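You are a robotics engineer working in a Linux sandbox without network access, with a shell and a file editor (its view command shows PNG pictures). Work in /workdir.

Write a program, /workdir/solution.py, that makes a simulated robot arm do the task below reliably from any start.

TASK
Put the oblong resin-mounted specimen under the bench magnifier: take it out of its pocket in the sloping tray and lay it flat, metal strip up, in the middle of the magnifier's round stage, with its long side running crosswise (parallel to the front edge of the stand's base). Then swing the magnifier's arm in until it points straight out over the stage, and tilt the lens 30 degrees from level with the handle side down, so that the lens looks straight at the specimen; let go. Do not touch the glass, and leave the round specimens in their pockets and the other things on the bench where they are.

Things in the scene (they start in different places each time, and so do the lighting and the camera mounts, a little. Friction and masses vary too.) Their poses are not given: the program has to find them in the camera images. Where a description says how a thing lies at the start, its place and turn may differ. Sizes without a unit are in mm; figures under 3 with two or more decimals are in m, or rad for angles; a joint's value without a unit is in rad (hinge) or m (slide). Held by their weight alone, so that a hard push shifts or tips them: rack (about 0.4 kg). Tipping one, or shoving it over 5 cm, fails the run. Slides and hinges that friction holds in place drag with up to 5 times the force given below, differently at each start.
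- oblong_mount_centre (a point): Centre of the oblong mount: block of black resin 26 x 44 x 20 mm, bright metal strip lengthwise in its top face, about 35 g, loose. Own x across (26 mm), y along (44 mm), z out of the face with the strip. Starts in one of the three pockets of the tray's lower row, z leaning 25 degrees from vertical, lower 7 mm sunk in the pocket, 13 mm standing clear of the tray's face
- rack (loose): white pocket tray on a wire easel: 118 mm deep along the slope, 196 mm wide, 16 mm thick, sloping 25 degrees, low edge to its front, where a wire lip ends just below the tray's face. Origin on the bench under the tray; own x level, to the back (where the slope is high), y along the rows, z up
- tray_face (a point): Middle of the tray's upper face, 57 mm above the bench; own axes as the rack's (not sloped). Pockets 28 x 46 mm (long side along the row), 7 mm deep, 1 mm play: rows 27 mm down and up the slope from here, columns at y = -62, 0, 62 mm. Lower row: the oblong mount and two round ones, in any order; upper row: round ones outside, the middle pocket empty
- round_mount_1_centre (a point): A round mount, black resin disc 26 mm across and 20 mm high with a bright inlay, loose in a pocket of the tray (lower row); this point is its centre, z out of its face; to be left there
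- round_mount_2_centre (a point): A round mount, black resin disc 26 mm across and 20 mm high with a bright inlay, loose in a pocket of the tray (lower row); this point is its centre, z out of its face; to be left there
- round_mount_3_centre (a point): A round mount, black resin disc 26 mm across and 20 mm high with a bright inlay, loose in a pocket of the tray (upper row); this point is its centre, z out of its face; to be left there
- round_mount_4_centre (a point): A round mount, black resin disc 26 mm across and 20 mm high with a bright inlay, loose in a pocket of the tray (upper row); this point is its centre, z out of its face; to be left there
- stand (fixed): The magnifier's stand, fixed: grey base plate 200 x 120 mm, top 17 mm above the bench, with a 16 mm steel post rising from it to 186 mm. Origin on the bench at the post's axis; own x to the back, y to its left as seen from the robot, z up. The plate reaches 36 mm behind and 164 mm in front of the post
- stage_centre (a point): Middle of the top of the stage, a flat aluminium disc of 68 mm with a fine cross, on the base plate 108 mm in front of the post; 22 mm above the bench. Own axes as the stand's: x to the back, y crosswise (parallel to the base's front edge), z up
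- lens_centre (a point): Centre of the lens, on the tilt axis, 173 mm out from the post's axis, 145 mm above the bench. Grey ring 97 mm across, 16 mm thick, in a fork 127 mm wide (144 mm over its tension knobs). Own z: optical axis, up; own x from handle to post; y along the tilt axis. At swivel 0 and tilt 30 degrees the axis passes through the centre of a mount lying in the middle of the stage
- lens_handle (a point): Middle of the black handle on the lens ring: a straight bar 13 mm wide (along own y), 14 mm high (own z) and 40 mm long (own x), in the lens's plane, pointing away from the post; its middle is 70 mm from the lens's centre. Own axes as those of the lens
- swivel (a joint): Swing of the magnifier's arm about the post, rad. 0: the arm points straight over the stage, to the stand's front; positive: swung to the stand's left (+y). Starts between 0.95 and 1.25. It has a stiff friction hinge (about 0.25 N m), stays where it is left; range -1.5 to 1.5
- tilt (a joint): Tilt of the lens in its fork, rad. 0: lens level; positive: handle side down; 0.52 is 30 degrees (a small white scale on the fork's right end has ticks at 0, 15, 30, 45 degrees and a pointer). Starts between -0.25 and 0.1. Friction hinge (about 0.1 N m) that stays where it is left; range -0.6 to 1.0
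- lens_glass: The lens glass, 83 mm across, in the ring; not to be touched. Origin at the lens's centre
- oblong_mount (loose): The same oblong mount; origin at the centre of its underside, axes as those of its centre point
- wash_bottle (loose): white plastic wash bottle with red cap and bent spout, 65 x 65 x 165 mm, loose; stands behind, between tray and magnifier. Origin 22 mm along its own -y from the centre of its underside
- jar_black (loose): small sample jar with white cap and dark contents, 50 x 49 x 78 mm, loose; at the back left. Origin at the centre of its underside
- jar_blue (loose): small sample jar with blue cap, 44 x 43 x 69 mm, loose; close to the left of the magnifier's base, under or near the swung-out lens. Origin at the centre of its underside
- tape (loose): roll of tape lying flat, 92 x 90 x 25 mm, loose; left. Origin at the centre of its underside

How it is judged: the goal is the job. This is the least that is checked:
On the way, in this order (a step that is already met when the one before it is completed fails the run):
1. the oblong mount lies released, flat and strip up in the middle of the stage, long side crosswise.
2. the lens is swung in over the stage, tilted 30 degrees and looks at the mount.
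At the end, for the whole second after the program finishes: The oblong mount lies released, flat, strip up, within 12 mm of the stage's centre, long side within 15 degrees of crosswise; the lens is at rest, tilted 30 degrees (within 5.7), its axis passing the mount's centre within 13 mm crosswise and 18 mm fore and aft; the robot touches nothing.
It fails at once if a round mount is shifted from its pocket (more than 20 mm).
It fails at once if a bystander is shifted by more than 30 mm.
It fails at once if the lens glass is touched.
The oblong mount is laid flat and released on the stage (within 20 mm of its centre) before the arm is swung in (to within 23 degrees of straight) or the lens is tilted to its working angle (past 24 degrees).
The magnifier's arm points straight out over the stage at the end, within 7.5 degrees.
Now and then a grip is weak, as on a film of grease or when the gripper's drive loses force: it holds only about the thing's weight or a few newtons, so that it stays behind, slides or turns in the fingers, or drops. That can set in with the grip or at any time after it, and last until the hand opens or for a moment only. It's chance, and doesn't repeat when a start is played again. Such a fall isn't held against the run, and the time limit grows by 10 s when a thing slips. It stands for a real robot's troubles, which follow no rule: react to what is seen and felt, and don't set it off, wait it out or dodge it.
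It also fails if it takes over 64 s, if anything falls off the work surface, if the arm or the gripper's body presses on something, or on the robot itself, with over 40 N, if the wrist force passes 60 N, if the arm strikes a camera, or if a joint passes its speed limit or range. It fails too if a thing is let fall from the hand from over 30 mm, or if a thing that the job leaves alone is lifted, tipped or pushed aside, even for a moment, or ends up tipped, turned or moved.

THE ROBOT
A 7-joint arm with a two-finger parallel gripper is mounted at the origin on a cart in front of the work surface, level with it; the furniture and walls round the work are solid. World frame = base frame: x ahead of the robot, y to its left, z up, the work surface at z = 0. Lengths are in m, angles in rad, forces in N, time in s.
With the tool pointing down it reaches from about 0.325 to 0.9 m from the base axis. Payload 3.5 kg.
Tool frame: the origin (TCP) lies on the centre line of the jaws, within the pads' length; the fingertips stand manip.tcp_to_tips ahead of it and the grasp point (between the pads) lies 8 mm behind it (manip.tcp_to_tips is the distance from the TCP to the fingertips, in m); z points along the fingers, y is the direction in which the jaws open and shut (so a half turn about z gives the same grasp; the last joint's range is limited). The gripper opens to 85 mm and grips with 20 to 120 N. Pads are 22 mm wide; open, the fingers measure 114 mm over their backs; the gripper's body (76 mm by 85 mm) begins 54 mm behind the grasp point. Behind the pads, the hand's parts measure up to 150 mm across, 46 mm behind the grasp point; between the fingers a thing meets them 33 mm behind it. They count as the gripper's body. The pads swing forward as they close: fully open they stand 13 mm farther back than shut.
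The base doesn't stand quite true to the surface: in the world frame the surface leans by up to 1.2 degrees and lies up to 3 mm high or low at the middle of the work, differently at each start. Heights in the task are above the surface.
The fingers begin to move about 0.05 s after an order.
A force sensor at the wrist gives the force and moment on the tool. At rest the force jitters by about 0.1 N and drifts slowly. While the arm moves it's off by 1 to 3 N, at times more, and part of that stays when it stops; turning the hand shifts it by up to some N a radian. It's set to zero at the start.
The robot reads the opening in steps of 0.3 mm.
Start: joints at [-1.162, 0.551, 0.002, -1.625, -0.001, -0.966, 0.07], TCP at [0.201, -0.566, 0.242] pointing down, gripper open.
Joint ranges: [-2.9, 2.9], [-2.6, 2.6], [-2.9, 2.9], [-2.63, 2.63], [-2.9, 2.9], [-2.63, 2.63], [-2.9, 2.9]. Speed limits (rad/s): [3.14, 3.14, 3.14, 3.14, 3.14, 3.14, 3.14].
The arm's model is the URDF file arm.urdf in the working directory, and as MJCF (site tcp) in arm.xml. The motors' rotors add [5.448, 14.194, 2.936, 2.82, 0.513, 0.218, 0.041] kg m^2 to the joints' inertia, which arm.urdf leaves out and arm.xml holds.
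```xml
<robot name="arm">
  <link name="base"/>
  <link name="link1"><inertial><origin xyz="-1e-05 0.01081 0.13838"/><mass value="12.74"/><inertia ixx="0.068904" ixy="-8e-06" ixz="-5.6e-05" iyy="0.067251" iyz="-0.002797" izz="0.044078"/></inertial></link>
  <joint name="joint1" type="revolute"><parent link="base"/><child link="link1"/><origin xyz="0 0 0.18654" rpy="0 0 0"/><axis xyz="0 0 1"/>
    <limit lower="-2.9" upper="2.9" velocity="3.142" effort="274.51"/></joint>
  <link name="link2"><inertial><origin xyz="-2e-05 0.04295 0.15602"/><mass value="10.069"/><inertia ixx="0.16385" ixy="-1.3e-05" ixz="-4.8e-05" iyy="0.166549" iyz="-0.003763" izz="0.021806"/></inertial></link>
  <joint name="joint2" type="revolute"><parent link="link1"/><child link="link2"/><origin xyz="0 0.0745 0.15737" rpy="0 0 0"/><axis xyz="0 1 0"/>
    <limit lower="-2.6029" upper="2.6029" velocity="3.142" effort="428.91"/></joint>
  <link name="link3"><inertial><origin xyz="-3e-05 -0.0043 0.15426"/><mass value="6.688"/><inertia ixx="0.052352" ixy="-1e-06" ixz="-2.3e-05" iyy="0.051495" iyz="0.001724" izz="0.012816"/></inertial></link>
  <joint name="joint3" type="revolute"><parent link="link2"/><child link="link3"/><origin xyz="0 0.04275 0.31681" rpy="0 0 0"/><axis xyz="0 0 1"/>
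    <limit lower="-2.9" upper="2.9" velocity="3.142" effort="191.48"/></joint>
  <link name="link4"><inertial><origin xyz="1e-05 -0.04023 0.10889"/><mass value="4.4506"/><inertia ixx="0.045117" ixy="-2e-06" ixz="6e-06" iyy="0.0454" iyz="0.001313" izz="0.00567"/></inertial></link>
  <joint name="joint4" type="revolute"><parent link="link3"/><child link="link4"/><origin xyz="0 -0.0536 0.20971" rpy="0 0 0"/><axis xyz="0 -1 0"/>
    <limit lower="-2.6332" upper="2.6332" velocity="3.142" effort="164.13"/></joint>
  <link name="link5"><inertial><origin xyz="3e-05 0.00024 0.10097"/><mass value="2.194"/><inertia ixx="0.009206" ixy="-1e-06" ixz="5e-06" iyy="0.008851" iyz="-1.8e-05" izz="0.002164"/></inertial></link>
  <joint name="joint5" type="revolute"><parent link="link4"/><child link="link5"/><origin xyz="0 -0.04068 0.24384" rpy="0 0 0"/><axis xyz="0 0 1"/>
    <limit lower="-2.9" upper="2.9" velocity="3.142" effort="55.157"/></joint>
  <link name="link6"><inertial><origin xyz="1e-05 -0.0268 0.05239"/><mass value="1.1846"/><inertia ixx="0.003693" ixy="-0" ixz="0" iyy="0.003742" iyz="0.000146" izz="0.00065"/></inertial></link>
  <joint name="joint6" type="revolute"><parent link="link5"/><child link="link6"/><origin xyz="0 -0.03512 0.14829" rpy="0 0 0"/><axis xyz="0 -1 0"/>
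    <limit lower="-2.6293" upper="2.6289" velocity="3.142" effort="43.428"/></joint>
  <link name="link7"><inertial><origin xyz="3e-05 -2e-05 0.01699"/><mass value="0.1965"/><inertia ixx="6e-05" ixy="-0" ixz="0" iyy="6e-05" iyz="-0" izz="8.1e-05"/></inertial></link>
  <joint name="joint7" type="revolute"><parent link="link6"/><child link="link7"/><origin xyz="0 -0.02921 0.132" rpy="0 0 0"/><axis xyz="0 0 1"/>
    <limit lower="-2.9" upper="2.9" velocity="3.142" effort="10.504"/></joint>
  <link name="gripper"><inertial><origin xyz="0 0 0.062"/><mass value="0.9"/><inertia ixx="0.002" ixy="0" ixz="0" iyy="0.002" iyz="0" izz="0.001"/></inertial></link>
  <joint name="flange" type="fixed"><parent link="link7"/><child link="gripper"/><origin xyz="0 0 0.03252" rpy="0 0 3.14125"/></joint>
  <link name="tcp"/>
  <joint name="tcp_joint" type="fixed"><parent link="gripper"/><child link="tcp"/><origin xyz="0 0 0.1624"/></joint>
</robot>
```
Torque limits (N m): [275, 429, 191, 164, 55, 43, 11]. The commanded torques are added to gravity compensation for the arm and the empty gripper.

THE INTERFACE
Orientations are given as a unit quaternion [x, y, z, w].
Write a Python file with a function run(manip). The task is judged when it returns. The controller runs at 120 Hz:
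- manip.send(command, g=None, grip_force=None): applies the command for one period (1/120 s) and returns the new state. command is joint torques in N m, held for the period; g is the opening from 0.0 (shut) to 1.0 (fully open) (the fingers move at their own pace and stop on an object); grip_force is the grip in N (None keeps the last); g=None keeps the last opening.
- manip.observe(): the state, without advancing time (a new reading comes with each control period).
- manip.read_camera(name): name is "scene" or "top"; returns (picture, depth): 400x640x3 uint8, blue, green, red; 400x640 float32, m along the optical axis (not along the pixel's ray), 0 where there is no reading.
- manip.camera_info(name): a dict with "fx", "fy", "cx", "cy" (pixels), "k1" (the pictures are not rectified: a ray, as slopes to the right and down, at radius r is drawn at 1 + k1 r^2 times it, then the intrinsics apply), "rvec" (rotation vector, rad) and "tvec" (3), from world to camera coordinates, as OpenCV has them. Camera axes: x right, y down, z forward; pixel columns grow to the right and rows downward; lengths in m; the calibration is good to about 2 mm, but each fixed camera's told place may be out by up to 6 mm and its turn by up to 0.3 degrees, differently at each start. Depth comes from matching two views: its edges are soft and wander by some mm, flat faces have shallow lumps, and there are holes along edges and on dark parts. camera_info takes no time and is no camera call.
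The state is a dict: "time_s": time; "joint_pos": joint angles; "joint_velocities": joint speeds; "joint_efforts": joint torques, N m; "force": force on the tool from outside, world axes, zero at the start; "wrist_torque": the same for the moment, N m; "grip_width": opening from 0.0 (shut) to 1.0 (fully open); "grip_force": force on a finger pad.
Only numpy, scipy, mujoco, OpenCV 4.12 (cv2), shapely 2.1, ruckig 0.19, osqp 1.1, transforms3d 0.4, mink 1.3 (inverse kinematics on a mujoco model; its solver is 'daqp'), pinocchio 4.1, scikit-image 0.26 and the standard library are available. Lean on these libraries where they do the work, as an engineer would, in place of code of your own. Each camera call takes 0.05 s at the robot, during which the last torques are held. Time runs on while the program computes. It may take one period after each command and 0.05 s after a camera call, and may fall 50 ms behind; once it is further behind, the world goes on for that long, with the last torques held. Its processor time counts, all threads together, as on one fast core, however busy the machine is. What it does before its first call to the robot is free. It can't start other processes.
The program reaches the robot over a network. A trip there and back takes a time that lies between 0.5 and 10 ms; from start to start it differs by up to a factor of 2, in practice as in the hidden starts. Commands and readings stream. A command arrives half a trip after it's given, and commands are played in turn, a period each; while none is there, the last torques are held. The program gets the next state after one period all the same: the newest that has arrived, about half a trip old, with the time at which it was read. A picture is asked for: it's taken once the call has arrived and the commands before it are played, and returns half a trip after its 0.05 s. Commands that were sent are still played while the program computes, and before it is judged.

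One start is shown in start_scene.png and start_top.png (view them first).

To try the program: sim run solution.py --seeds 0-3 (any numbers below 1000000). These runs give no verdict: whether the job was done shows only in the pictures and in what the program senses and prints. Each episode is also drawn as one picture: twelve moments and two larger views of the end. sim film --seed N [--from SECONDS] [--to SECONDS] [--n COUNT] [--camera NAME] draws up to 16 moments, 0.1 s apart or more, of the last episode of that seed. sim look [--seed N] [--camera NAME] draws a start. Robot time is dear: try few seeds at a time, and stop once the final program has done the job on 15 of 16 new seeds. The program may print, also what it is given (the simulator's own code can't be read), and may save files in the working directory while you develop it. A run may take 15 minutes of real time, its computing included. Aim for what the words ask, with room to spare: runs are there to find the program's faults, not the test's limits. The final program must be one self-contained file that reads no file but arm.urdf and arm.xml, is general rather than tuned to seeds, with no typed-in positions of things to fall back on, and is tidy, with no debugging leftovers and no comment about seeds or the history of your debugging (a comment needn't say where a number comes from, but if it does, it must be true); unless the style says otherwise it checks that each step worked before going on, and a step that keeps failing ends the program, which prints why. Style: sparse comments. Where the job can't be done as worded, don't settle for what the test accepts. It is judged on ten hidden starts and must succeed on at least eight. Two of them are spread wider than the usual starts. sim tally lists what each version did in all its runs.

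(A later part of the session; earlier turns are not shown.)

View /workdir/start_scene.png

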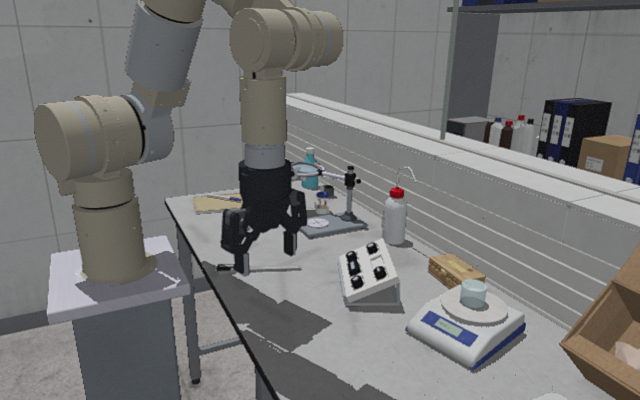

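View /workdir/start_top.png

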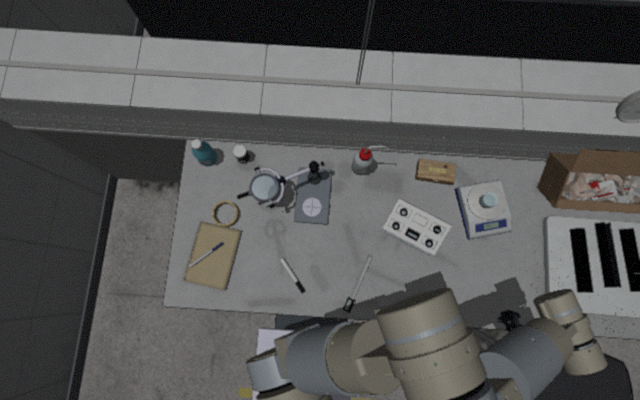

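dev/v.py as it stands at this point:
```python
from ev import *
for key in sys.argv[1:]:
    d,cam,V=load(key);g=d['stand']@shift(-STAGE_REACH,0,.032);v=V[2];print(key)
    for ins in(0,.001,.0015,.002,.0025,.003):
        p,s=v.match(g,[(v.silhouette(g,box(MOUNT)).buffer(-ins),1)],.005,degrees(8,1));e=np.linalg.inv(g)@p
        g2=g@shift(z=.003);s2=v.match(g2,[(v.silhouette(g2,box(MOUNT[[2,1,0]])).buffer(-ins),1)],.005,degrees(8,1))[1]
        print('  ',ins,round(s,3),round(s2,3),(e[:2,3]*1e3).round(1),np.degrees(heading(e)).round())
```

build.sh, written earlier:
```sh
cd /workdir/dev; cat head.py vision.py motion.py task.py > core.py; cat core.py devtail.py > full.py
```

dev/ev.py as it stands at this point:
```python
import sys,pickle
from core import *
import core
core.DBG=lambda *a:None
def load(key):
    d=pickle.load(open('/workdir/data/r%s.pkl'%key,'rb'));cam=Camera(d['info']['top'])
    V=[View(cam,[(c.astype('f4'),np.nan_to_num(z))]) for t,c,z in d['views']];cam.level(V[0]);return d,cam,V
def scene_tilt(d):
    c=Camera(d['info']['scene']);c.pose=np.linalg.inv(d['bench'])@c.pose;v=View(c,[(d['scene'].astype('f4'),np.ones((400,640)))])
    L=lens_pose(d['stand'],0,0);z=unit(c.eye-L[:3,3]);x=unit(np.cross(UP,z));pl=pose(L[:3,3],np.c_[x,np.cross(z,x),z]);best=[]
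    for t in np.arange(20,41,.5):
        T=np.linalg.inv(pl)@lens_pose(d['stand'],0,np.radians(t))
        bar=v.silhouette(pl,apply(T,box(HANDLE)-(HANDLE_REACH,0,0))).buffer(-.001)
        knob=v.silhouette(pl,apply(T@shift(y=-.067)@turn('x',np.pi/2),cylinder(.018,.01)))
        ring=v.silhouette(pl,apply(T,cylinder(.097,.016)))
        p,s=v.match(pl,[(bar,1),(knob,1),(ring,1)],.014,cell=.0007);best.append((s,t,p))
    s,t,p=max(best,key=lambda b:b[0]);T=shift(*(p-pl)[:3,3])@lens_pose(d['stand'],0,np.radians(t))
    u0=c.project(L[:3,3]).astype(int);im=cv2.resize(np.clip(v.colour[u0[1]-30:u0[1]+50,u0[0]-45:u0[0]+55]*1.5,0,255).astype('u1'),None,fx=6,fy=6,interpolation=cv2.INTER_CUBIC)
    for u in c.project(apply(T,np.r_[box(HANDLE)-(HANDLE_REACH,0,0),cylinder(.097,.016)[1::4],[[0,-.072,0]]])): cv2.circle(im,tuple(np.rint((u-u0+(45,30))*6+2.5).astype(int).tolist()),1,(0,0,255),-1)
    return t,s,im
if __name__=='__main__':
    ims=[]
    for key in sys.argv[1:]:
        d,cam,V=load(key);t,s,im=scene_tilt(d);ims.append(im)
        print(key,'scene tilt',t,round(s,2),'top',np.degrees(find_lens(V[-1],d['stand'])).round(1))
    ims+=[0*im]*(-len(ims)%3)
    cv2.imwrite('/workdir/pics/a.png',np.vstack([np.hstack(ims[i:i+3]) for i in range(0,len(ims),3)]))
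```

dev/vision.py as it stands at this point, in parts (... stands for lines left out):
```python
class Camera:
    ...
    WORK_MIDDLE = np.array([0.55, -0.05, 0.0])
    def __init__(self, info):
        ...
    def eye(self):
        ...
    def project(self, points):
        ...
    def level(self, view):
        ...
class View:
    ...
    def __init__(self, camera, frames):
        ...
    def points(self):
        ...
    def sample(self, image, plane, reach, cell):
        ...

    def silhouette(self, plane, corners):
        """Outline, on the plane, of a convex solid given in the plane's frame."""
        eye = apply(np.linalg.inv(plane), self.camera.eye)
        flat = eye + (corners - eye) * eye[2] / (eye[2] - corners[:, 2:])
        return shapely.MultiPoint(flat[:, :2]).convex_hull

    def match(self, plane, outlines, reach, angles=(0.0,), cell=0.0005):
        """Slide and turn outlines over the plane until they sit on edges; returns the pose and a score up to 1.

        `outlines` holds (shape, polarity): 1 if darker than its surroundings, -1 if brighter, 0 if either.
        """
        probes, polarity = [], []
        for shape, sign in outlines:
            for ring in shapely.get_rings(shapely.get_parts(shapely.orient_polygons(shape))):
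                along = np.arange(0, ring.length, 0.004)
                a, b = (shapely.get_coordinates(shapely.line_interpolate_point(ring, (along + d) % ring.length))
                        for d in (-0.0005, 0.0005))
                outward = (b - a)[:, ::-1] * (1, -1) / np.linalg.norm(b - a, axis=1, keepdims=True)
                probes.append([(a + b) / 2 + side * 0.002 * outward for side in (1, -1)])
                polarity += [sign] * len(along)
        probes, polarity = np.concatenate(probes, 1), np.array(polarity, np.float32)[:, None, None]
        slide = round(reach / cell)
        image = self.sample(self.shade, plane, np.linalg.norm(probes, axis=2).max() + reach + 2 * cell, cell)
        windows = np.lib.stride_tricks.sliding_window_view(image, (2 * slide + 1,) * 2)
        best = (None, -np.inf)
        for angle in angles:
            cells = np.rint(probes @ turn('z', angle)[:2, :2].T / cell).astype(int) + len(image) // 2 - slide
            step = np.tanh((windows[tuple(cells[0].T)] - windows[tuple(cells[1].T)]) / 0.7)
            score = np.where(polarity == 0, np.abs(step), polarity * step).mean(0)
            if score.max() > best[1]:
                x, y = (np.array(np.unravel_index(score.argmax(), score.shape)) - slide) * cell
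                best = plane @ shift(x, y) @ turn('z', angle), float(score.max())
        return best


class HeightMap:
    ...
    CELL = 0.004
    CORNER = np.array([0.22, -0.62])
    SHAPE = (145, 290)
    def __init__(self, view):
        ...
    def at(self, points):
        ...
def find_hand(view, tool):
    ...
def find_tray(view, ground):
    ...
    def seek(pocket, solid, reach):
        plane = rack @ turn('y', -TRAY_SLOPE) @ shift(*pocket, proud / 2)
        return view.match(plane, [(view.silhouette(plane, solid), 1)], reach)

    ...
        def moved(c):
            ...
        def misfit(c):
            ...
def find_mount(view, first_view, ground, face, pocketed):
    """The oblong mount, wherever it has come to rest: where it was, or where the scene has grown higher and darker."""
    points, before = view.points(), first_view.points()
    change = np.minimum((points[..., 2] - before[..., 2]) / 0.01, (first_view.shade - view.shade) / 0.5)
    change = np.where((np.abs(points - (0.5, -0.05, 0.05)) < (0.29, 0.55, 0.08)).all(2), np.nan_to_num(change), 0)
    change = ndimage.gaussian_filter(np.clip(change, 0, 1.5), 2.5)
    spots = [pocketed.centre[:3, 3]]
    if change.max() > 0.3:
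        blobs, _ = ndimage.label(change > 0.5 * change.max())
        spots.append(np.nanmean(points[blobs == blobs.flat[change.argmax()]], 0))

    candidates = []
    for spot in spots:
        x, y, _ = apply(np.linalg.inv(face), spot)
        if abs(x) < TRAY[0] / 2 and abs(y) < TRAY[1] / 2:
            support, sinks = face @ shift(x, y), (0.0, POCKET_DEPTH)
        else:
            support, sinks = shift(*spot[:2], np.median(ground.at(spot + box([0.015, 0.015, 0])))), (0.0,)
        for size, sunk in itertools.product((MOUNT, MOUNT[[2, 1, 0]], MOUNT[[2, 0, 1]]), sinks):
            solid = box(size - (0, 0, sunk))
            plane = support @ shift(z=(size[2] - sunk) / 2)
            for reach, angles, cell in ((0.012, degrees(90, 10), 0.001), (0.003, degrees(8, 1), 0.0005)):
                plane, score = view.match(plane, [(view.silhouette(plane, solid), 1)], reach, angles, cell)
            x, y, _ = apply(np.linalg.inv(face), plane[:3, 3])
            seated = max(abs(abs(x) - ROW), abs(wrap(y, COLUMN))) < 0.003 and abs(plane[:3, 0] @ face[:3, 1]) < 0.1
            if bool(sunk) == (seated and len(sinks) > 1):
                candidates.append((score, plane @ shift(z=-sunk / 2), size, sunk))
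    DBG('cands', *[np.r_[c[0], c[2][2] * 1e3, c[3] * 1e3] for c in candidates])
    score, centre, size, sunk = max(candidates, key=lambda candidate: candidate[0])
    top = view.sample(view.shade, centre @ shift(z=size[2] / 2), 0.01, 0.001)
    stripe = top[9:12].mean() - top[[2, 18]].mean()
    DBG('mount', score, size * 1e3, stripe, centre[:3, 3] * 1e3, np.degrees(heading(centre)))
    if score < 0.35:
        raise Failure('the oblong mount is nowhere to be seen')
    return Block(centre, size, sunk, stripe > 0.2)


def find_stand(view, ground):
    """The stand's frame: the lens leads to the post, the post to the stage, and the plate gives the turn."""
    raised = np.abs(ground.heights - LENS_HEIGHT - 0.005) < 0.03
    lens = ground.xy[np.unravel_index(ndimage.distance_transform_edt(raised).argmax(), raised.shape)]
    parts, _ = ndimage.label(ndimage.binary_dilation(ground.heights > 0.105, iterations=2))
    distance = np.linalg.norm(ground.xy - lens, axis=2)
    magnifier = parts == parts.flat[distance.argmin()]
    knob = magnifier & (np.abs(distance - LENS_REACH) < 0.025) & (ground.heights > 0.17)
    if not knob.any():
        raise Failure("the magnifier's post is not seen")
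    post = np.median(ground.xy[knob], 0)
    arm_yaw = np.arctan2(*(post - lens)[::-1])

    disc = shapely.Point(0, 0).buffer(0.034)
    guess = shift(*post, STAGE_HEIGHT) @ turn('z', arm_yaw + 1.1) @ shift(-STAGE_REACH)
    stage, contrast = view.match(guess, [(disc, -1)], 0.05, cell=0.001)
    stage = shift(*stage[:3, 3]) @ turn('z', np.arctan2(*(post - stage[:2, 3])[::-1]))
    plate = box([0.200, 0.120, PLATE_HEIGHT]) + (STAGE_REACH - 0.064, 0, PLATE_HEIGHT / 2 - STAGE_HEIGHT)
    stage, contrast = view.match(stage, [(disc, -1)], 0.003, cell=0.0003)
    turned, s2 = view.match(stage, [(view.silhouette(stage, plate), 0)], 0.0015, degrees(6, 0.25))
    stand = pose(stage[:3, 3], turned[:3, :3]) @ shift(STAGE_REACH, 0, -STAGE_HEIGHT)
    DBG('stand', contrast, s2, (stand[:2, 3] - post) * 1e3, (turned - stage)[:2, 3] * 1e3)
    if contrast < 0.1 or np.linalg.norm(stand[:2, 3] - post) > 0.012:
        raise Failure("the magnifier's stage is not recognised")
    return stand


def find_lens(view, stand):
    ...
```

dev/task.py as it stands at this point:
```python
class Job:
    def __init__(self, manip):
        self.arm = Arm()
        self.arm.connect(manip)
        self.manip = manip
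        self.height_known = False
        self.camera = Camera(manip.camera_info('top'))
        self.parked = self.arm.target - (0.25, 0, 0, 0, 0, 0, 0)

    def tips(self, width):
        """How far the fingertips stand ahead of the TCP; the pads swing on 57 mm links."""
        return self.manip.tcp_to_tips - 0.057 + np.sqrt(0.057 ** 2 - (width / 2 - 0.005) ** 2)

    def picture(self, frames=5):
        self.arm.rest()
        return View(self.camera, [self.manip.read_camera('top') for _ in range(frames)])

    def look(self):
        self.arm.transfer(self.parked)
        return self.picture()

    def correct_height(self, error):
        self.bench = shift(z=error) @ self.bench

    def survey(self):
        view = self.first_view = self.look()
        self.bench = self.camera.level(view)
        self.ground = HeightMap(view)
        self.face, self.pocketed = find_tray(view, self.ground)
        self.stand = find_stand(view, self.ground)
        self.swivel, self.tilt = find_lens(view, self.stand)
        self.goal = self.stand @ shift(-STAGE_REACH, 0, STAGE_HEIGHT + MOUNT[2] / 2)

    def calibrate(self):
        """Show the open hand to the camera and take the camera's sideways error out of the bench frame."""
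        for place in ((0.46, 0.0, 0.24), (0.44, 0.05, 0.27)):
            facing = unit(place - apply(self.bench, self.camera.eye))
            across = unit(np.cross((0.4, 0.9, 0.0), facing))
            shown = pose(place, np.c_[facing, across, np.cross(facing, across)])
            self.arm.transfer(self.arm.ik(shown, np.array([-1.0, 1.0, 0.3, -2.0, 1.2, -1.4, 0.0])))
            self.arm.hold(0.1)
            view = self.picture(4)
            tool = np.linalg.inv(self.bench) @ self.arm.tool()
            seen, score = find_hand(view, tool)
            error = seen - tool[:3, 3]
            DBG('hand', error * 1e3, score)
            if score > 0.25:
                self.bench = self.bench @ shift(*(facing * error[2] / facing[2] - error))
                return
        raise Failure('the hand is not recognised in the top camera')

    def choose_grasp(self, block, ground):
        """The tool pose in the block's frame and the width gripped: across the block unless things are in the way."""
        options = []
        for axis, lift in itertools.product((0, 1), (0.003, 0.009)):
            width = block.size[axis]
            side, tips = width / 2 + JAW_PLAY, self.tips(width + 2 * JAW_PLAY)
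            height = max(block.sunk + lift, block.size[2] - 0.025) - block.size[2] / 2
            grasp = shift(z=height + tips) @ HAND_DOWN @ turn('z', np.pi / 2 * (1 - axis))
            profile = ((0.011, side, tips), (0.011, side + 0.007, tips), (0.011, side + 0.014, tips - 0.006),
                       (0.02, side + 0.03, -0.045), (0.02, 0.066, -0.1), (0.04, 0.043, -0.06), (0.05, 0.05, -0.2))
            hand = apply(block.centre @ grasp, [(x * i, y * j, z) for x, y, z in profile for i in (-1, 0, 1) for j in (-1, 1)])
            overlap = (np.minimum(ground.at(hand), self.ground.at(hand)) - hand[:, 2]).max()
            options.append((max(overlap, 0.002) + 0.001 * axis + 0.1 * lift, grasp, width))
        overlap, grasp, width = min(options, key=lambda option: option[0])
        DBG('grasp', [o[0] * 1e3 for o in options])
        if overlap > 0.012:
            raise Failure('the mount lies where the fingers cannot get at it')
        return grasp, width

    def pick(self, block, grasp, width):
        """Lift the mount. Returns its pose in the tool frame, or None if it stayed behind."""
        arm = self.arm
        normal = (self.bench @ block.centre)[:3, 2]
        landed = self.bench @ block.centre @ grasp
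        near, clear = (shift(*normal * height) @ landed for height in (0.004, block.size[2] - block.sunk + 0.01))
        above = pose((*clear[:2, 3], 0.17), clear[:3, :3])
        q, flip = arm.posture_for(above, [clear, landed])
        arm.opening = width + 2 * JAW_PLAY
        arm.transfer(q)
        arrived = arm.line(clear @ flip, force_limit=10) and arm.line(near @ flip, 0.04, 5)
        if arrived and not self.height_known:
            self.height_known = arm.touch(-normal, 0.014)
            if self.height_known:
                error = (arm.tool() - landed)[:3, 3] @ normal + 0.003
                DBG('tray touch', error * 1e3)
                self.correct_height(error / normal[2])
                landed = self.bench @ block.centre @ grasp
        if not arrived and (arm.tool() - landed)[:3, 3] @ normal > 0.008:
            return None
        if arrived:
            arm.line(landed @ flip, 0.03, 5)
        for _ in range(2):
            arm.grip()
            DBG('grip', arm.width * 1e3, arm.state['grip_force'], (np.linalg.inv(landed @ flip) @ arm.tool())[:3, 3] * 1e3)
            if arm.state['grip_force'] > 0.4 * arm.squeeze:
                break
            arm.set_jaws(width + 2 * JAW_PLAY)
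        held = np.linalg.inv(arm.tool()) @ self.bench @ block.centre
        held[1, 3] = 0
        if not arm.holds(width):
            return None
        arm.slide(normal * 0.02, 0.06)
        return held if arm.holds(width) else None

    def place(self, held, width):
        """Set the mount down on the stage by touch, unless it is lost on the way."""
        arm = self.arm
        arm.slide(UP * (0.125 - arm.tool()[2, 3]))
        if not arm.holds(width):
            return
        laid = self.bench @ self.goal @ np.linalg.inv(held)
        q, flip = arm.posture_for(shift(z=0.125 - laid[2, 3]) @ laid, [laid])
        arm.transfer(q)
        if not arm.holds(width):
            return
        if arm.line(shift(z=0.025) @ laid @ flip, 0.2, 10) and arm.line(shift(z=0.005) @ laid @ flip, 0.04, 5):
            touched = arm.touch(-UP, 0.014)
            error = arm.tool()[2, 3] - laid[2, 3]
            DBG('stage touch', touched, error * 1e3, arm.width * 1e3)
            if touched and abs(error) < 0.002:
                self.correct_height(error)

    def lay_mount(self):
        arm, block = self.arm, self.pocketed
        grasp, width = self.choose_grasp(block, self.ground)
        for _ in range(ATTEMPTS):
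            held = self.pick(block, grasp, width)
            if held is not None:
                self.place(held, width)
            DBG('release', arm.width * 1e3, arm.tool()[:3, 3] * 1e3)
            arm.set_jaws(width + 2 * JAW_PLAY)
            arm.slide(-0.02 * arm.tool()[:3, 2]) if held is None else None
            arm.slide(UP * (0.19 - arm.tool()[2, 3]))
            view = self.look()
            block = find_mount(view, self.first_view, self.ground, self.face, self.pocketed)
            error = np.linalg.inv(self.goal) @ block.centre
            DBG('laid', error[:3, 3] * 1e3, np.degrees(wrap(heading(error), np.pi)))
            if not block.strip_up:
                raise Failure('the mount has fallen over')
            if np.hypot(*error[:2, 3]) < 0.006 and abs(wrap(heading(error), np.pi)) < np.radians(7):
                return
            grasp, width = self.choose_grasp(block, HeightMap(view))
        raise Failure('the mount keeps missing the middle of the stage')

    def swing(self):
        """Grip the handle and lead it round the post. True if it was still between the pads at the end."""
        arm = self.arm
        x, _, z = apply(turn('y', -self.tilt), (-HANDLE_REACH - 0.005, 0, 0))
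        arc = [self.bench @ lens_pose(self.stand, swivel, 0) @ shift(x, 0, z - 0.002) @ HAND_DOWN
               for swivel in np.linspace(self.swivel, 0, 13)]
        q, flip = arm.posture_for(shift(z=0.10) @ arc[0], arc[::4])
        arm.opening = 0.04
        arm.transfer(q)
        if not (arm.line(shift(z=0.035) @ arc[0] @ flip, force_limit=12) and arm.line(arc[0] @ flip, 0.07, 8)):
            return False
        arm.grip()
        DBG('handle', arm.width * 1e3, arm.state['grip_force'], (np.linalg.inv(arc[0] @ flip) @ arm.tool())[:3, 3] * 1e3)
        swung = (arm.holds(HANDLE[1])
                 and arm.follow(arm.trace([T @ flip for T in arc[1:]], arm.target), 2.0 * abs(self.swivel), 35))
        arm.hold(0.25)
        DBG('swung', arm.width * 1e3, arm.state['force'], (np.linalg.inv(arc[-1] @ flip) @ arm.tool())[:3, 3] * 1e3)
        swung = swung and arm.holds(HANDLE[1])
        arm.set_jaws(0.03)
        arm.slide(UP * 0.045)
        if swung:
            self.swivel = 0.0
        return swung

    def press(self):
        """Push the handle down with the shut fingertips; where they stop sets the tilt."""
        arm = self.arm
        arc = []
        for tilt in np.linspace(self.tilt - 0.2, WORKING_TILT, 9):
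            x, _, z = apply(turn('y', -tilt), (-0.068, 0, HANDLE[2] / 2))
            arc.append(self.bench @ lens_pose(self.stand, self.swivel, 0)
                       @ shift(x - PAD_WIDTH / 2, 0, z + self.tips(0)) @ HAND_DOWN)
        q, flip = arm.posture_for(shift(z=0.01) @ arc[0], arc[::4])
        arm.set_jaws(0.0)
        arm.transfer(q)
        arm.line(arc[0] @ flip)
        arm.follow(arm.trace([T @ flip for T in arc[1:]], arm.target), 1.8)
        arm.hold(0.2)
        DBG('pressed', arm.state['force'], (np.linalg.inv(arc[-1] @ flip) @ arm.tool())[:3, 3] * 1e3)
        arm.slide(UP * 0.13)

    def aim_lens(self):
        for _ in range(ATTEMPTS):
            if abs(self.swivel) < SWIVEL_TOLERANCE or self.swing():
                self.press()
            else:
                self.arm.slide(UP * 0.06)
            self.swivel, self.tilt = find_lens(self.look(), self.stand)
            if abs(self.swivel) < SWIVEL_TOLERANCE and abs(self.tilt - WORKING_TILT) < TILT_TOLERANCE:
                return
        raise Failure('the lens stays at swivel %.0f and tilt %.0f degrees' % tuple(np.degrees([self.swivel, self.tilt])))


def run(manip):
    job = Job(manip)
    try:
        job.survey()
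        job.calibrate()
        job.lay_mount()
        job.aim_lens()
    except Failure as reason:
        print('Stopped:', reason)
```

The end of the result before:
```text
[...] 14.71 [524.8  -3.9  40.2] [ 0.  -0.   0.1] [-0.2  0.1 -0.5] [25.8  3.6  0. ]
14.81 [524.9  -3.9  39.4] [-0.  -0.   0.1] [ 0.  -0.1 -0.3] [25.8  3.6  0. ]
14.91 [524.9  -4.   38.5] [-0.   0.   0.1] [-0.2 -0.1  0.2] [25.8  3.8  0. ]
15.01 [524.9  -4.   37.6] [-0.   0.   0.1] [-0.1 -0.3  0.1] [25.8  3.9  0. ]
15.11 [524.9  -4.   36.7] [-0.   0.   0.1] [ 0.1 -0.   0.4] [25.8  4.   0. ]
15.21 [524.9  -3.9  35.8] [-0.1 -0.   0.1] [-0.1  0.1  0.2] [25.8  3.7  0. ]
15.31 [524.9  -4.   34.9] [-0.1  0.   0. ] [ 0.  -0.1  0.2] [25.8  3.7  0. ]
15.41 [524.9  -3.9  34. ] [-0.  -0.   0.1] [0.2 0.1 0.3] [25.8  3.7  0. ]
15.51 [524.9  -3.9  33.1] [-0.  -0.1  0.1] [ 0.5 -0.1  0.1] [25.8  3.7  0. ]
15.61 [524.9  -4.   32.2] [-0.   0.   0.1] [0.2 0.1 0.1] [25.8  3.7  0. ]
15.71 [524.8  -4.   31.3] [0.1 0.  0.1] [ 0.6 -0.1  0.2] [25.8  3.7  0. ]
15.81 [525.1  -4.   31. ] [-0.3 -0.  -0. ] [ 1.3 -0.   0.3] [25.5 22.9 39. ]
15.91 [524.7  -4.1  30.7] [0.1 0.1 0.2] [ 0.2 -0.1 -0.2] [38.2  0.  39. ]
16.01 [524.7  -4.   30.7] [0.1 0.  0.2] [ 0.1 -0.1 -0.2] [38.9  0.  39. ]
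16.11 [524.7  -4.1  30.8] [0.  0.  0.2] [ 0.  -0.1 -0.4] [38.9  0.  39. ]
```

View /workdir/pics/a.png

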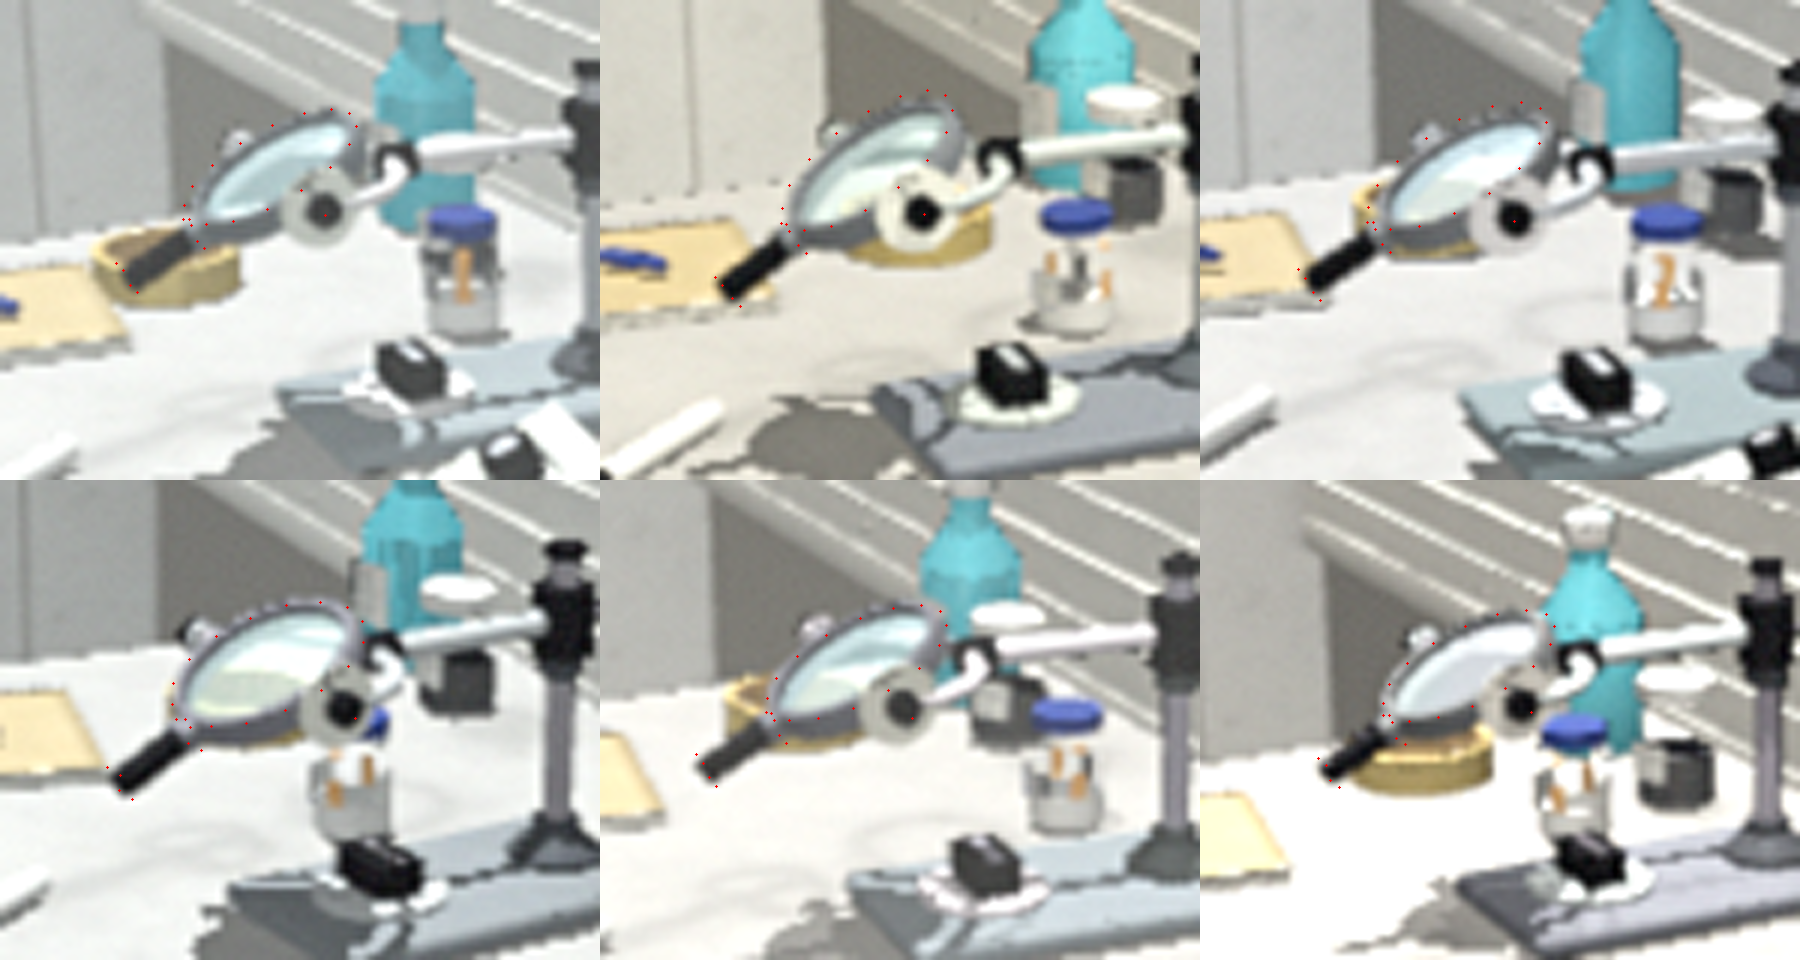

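```bash
cd /workdir; python - <<'E'
s=open('dev/ev.py').read()
i=s.index("    for t in np.arange");j=s.index("    u0=")
s=s[:i]+'''    T=np.linalg.inv(pl)@L
    knob=v.silhouette(pl,apply(T@shift(y=-.068)@turn('x',np.pi/2),cylinder(.016,.008))).buffer(-.001)
    p,_=v.match(pl,[(knob,1)],.016,cell=.0004)
    for t in np.arange(20,41,.25):
        T=np.linalg.inv(pl)@lens_pose(d['stand'],0,np.radians(t))
        bar=v.silhouette(pl,apply(T,box(HANDLE)-(HANDLE_REACH,0,0))).buffer(-.002)
        best.append((v.match(p,[(bar,1)],0,cell=.0003)[1],t))
    s,t=max(best);T=shift(*(p-pl)[:3,3])@lens_pose(d['stand'],0,np.radians(t))
'''+s[j:]
open('dev/ev.py','w').write(s)
E
K="-0.00744 -0.01681 -0.00731 -0.01486 0.01029 -0.00448"; python dev/ev.py $K
cat > dev/v.py <<'E'
from ev import *
for key in sys.argv[1:]:
    d,cam,V=load(key);v=V[-1];st=d['stand'];level=lens_pose(st,0,0);o=[]
    for t in np.radians(np.arange(16,44,2)):
        ring, glass, bar = (v.silhouette(level, apply(turn('y', -t), solid)) for solid in (cylinder(0.097, 0.016), cylinder(0.083, 0), box(HANDLE) - (HANDLE_REACH, 0, 0)))
        o.append(v.match(level,[(((ring|bar)-glass).buffer(-.0007),1)],.004)[1])
    print(key,np.arange(16,44,2)[np.argmax(o)],np.round(o,3))
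E
python dev/v.py $K
```

View /workdir/pics/a.png

```text
-0.00744 scene tilt 27.75 0.42 top [-0.3 30.6]
-0.01681 scene tilt 33.75 0.68 top [ 0.4 32.1]
-0.00731 scene tilt 28.25 0.71 top [-0.3 28.4]
-0.01486 scene tilt 29.25 0.75 top [ 0. 31.]
0.01029 scene tilt 29.75 0.53 top [ 0.1 31.7]
-0.00448 scene tilt 28.0 0.58 top [-0.3 25.8]
-0.00744 32 [0.263 0.265 0.269 0.274 0.282 0.287 0.291 0.292 0.296 0.294 0.293 0.278
 0.268 0.249]
-0.01681 34 [0.213 0.218 0.221 0.23  0.237 0.247 0.26  0.271 0.279 0.285 0.285 0.28
 0.273 0.265]
-0.00731 34 [0.313 0.318 0.324 0.332 0.344 0.353 0.36  0.366 0.37  0.376 0.367 0.356
 0.34  0.324]
-0.01486 20 [0.252 0.253 0.259 0.255 0.254 0.253 0.247 0.236 0.225 0.209 0.2   0.181
 0.169 0.156]
0.01029 32 [0.271 0.277 0.278 0.285 0.297 0.302 0.306 0.309 0.312 0.31  0.31  0.296
 0.286 0.272]
-0.00448 22 [0.256 0.266 0.262 0.267 0.262 0.253 0.251 0.247 0.233 0.218 0.207 0.193
 0.177 0.161]
```

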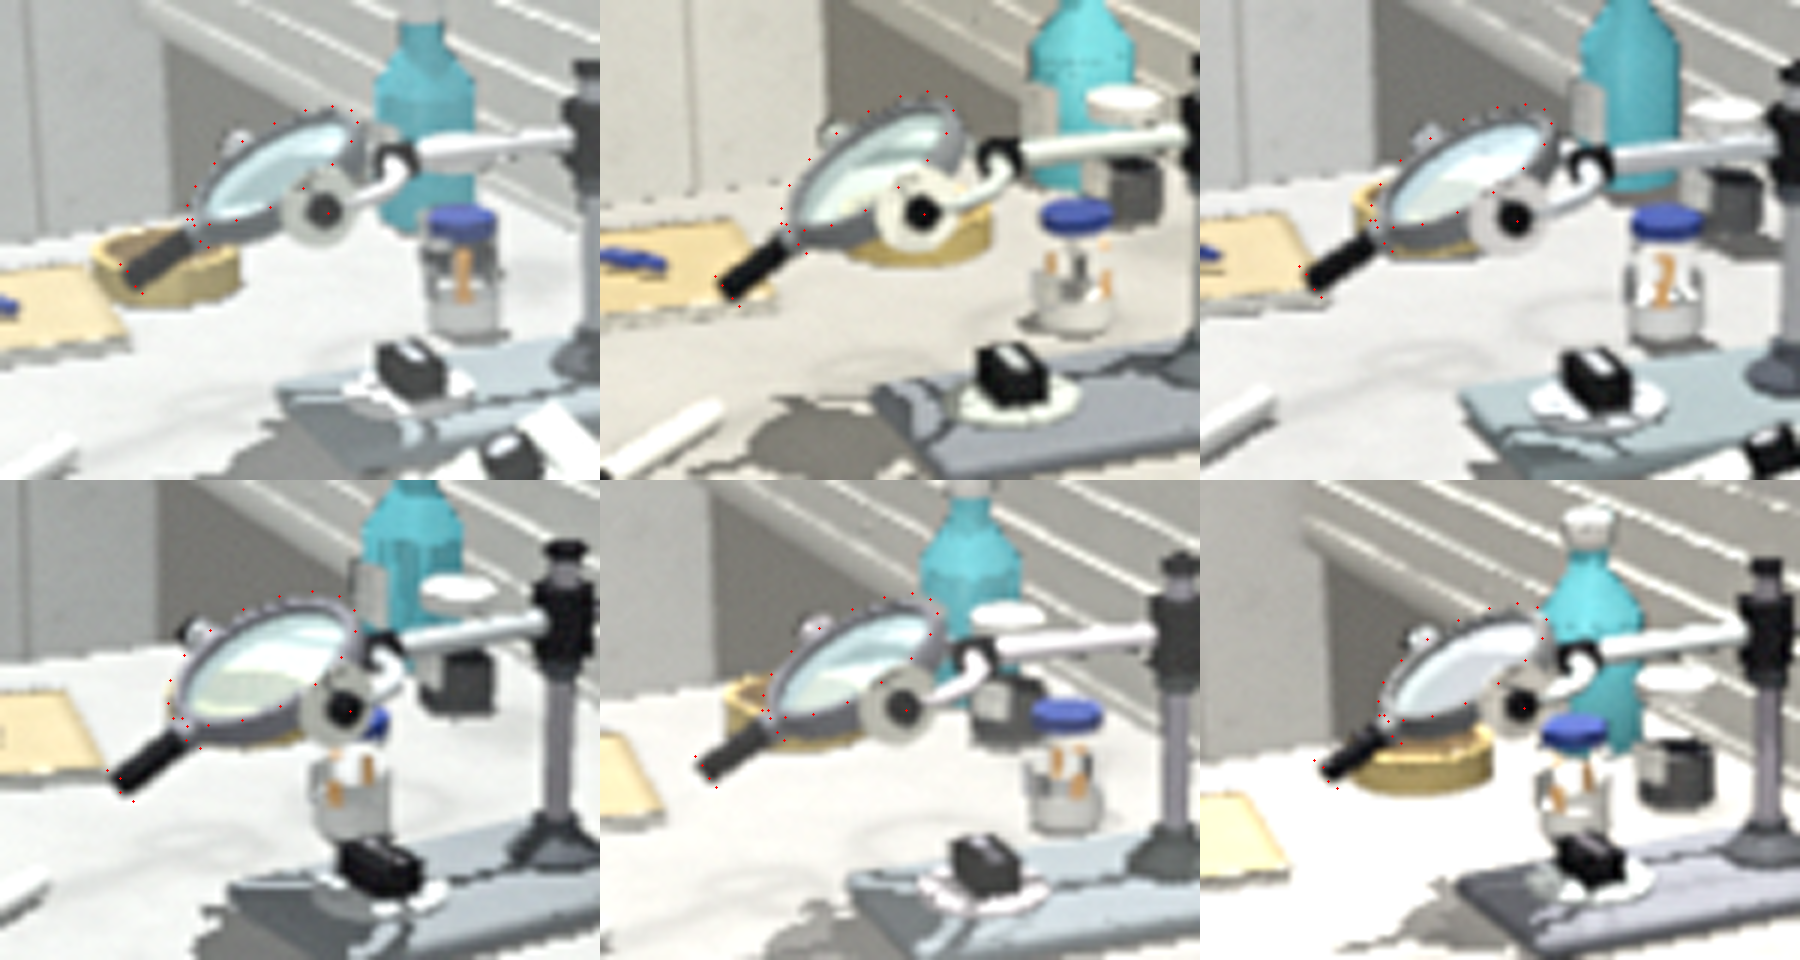

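```bash
cd /workdir; python - <<'E'
s=open('dev/vision.py').read()
s=s.replace('''    def match(self''','''    def match_black(self, plane, solid, *search):
        """Blur makes black things look a little smaller than they are."""
        return self.match(plane, [(self.silhouette(plane, solid).buffer(-0.0017), 1)], *search)

    def match(self''')
s=s.replace("view.match(plane, [(view.silhouette(plane, solid), 1)], reach)","view.match_black(plane, solid, reach)")
s=s.replace("view.match(plane, [(view.silhouette(plane, solid), 1)], reach, angles, cell)","view.match_black(plane, solid, reach, angles, cell)")
s=s.replace("""                candidates.append((score, plane @ shift(z=-sunk / 2), size, sunk))
""","""                centre = plane @ shift(z=-sunk / 2)
                top = view.sample(view.shade, centre @ shift(z=size[2] / 2), 0.01, 0.001)
                strip_up = size is MOUNT and top[9:12].mean() - top[[2, 18]].mean() > 0.2
                candidates.append((score + 0.15 * strip_up, Block(centre, size, sunk, strip_up)))
""")
i=s.index("    DBG('cands'");j=s.index("def find_stand")
s=s[:i]+'''    score, block = max(candidates, key=lambda candidate: candidate[0], default=(0, None))
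    DBG('cands', *[np.r_[c[0], c[1].size[2] * 1e3, c[1].sunk * 1e3, c[1].strip_up] for c in candidates if c[0] > .3])
    if score < 0.4:
        raise Failure('the oblong mount is nowhere to be seen')
    DBG('mount', block.centre[:3, 3] * 1e3, np.degrees(heading(block.centre)))
    return block


'''+s[j:]
open('dev/vision.py','w').write(s)
s=open('dev/task.py').read()
s=s.replace("""        for axis, lift in itertools.product((0, 1), (0.003, 0.009)):
""","""        for axis, lift in [(0, TIP_GAP)] if block.sunk else itertools.product((0, 1), (TIP_GAP, 0.009)):
""").replace("@ normal + 0.003","@ normal + TIP_GAP").replace("if overlap > 0.012:","if overlap > 0.012 and not block.sunk:")
open('dev/task.py','w').write(s)
E
sed -i 's/^JAW_PLAY = .*/&\nTIP_GAP = 0.003/' dev/head.py
cat > dev/drop.py <<'E'

_place=Job.place; _D={}
def _pl(self,*a):
    if 't' not in _D:
        _D['t']=self.arm.state['time_s']+np.random.default_rng(int(abs(self.camera.info['tvec'][0])*1e7)).uniform(0.2,2.0); print('drop at',_D['t'])
    _place(self,*a)
Job.place=_pl
_s2=Arm.step
def _s3(self,*a):
    o=self.opening
    if 0<self.state['time_s']-_D.get('t',1e9)<.3: self.opening=.028
    _s2(self,*a); self.opening=o
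Arm.step=_s3
Job.aim_lens=lambda s:print('laid ok')
E
echo 'cat full.py drop.py > fulldrop.py' >> dev/build.sh; sh dev/build.sh; sim run dev/fulldrop.py --seeds 6-11 | grep -vE " (tray 0|stand|lens|hand) "
```

```text
seed 6: ran (15.78 s, 0.27 s of it while the program computed)
  peaks (forces smoothed over 0.04 s; joint_speed as a share of its limit): {'wrist_N': 5.35, 'joint_speed': 0.47}
  printed:
    1.5 tray 0.019999999552965164 [0.15, 0.33, 0.23] [0.61, 0.61, 0.58, 0.59, 0.53] [-0.1, 0.4, -0.1, -0.1, -0.1]
    3.8 grasp [2.3]
    8.8 tray touch 2.52
    10.0 grip 24.52 46.19 [-0.0, 0.06, -0.58]
    drop at 10.909152220088755
    11.2 release 28.03 [497.22, -217.31, 125.02]
    14.1 cands [0.59, 20.0, 0.0, 0.0] [0.42, 26.0, 0.0, 0.0] [0.44, 44.0, 0.0, 0.0]
    14.1 mount [404.45, -232.58, 9.19] -10.0
    14.1 laid [-88.26, -245.24, -22.81] -10.55
    Stopped: the mount has fallen over
    key -0.06418
seed 7: ran (27.12 s, 0.31 s of it while the program computed)
  peaks (forces smoothed over 0.04 s; joint_speed as a share of its limit): {'wrist_N': 3.2, 'joint_speed': 0.46}
  printed:
    1.5 tray 0.019999999552965164 [0.81, 0.32, 0.2] [0.82, 0.8, 0.78, 0.79, 0.7] [0.35, -0.4, 0.35, -0.15, -0.15]
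    3.9 grasp [2.3]
    8.9 tray touch 2.37
    10.2 grip 25.8 6.31 [-0.04, -0.08, -0.22]
    11.4 grip 25.8 1.98 [0.02, 0.03, -0.33]
    11.7 release 38.86 [406.11, -356.09, 52.07]
    15.1 cands [0.97, 20.0, 7.0, 1.0] [0.56, 26.0, 7.0, 0.0] [0.56, 44.0, 0.0, 0.0]
    15.1 mount [410.33, -360.02, 49.09] -58.79
    15.1 laid [-137.92, -408.97, 17.09] -61.7
    15.1 grasp [2.3]
    19.9 grip 24.52 46.69 [0.08, 0.33, -0.32]
    drop at 21.13656659870948
    22.3 release 0.0 [525.08, 54.53, 125.17]
    25.4 cands [0.58, 20.0, 0.0, 0.0] [0.72, 26.0, 0.0, 0.0] [0.54, 44.0, 0.0, 0.0]
    25.4 mount [384.2, -281.41, 13.26] -47.0
    25.4 laid [-160.03, -329.13, -18.74] -49.91
    Stopped: the mount has fallen over
    key -0.03851
seed 8: ran (17.55 s, 0.29 s of it while the program computed)
  peaks (forces smoothed over 0.04 s; joint_speed as a share of its limit): {'wrist_N': 6.8, 'joint_speed': 0.47}
  printed:
    1.5 tray 0.019999999552965164 [0.82, 0.31, 0.29] [0.82, 0.75, 0.74, 0.76, 0.61] [0.27, -0.1, 0.02, -0.22, 0.03]
    3.9 grasp [6.6]
    8.8 tray touch -0.12
    10.0 grip 24.52 45.99 [0.12, -0.03, -0.89]
    drop at 11.31054434136952
    12.9 release 0.0 [593.37, -74.46, 125.27]
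    15.8 cands [0.59, 20.0, 0.0, 0.0] [0.73, 26.0, 0.0, 0.0] [0.57, 44.0, 0.0, 0.0]
    15.8 mount [392.11, -310.24, 14.52] 71.0
    15.8 laid [-229.48, -205.82, -17.48] 63.44
    Stopped: the mount has fallen over
    key 0.02189
seed 9: ran (15.73 s, 0.31 s of it while the program computed)
  peaks (forces smoothed over 0.04 s; joint_speed as a share of its limit): {'wrist_N': 7.69, 'joint_speed': 0.47}
  printed:
    1.5 tray 0.019999999552965164 [0.3, 0.31, 0.78] [0.76, 0.74, 0.78, 0.76, 0.64] [-0.03, 0.1, 0.22, -0.02, -0.28]
    3.9 grasp [2.3]
    8.9 tray touch -0.39
    10.1 grip 24.52 45.89 [-0.12, -0.35, -0.9]
    drop at 11.22647917311987
    11.4 release 28.03 [476.76, -244.75, 124.93]
    14.0 cands [0.7, 20.0, 0.0, 0.0] [0.58, 26.0, 0.0, 0.0] [0.44, 44.0, 0.0, 0.0]
    14.0 mount [385.77, -236.41, 12.41] -67.0
    14.0 laid [-251.95, -197.46, -19.59] -71.1
    Stopped: the mount has fallen over
    key -0.04890
seed 10: ran (16.55 s, 0.31 s of it while the program computed)
  peaks (forces smoothed over 0.04 s; joint_speed as a share of its limit): {'wrist_N': 5.27, 'joint_speed': 0.47}
  printed:
    1.5 tray 0.019999999552965164 [0.79, 0.31, 0.33] [0.79, 0.73, 0.71, 0.74, 0.68] [0.53, -0.1, 0.27, -0.47, -0.23]
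    3.9 grasp [2.3]
    8.1 tray touch 2.41
    9.3 grip 24.52 46.37 [-0.11, -0.18, -0.66]
    drop at 10.926098947554678
    11.9 release 0.0 [517.18, -117.57, 125.22]
    14.8 cands [0.5, 20.0, 0.0, 0.0] [0.56, 26.0, 0.0, 0.0] [0.48, 44.0, 0.0, 0.0]
    14.8 mount [479.89, -215.45, 10.02] 25.0
    14.8 laid [-30.64, -102.02, -21.98] 28.26
    Stopped: the mount has fallen over
    key 0.02576
seed 11: ran (18.07 s, 0.33 s of it while the program computed)
  peaks (forces smoothed over 0.04 s; joint_speed as a share of its limit): {'wrist_N': 4.86, 'joint_speed': 0.47}
  printed:
    1.5 tray 0.019999999552965164 [0.17, 0.28, 0.76] [0.73, 0.74, 0.78, 0.75, 0.61] [-0.15, -0.4, 0.35, 0.35, -0.15]
    3.9 grasp [4.13]
    9.4 tray touch -2.58
    10.6 grip 24.52 46.77 [-0.29, 0.22, -0.79]
    drop at 12.634996278277173
    13.2 release 0.0 [598.99, 45.93, 125.19]
    16.4 cands [0.69, 20.0, 0.0, 0.0] [0.62, 26.0, 0.0, 0.0] [0.57, 44.0, 0.0, 0.0]
    16.4 mount [499.86, 46.0, 8.48] -25.0
    16.4 laid [-93.13, -6.47, -23.52] -19.49
    Stopped: the mount has fallen over
    key -0.02906
seed 6 drawn, picture: /workdir/pics/film_23_6.png
seed 7 drawn, picture: /workdir/pics/film_23_7.png
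seed 8 drawn, picture: /workdir/pics/film_23_8.png
seed 9 drawn, picture: /workdir/pics/film_23_9.png
seed 10 drawn, picture: /workdir/pics/film_23_10.png
seed 11 drawn, picture: /workdir/pics/film_23_11.png
6 run
```

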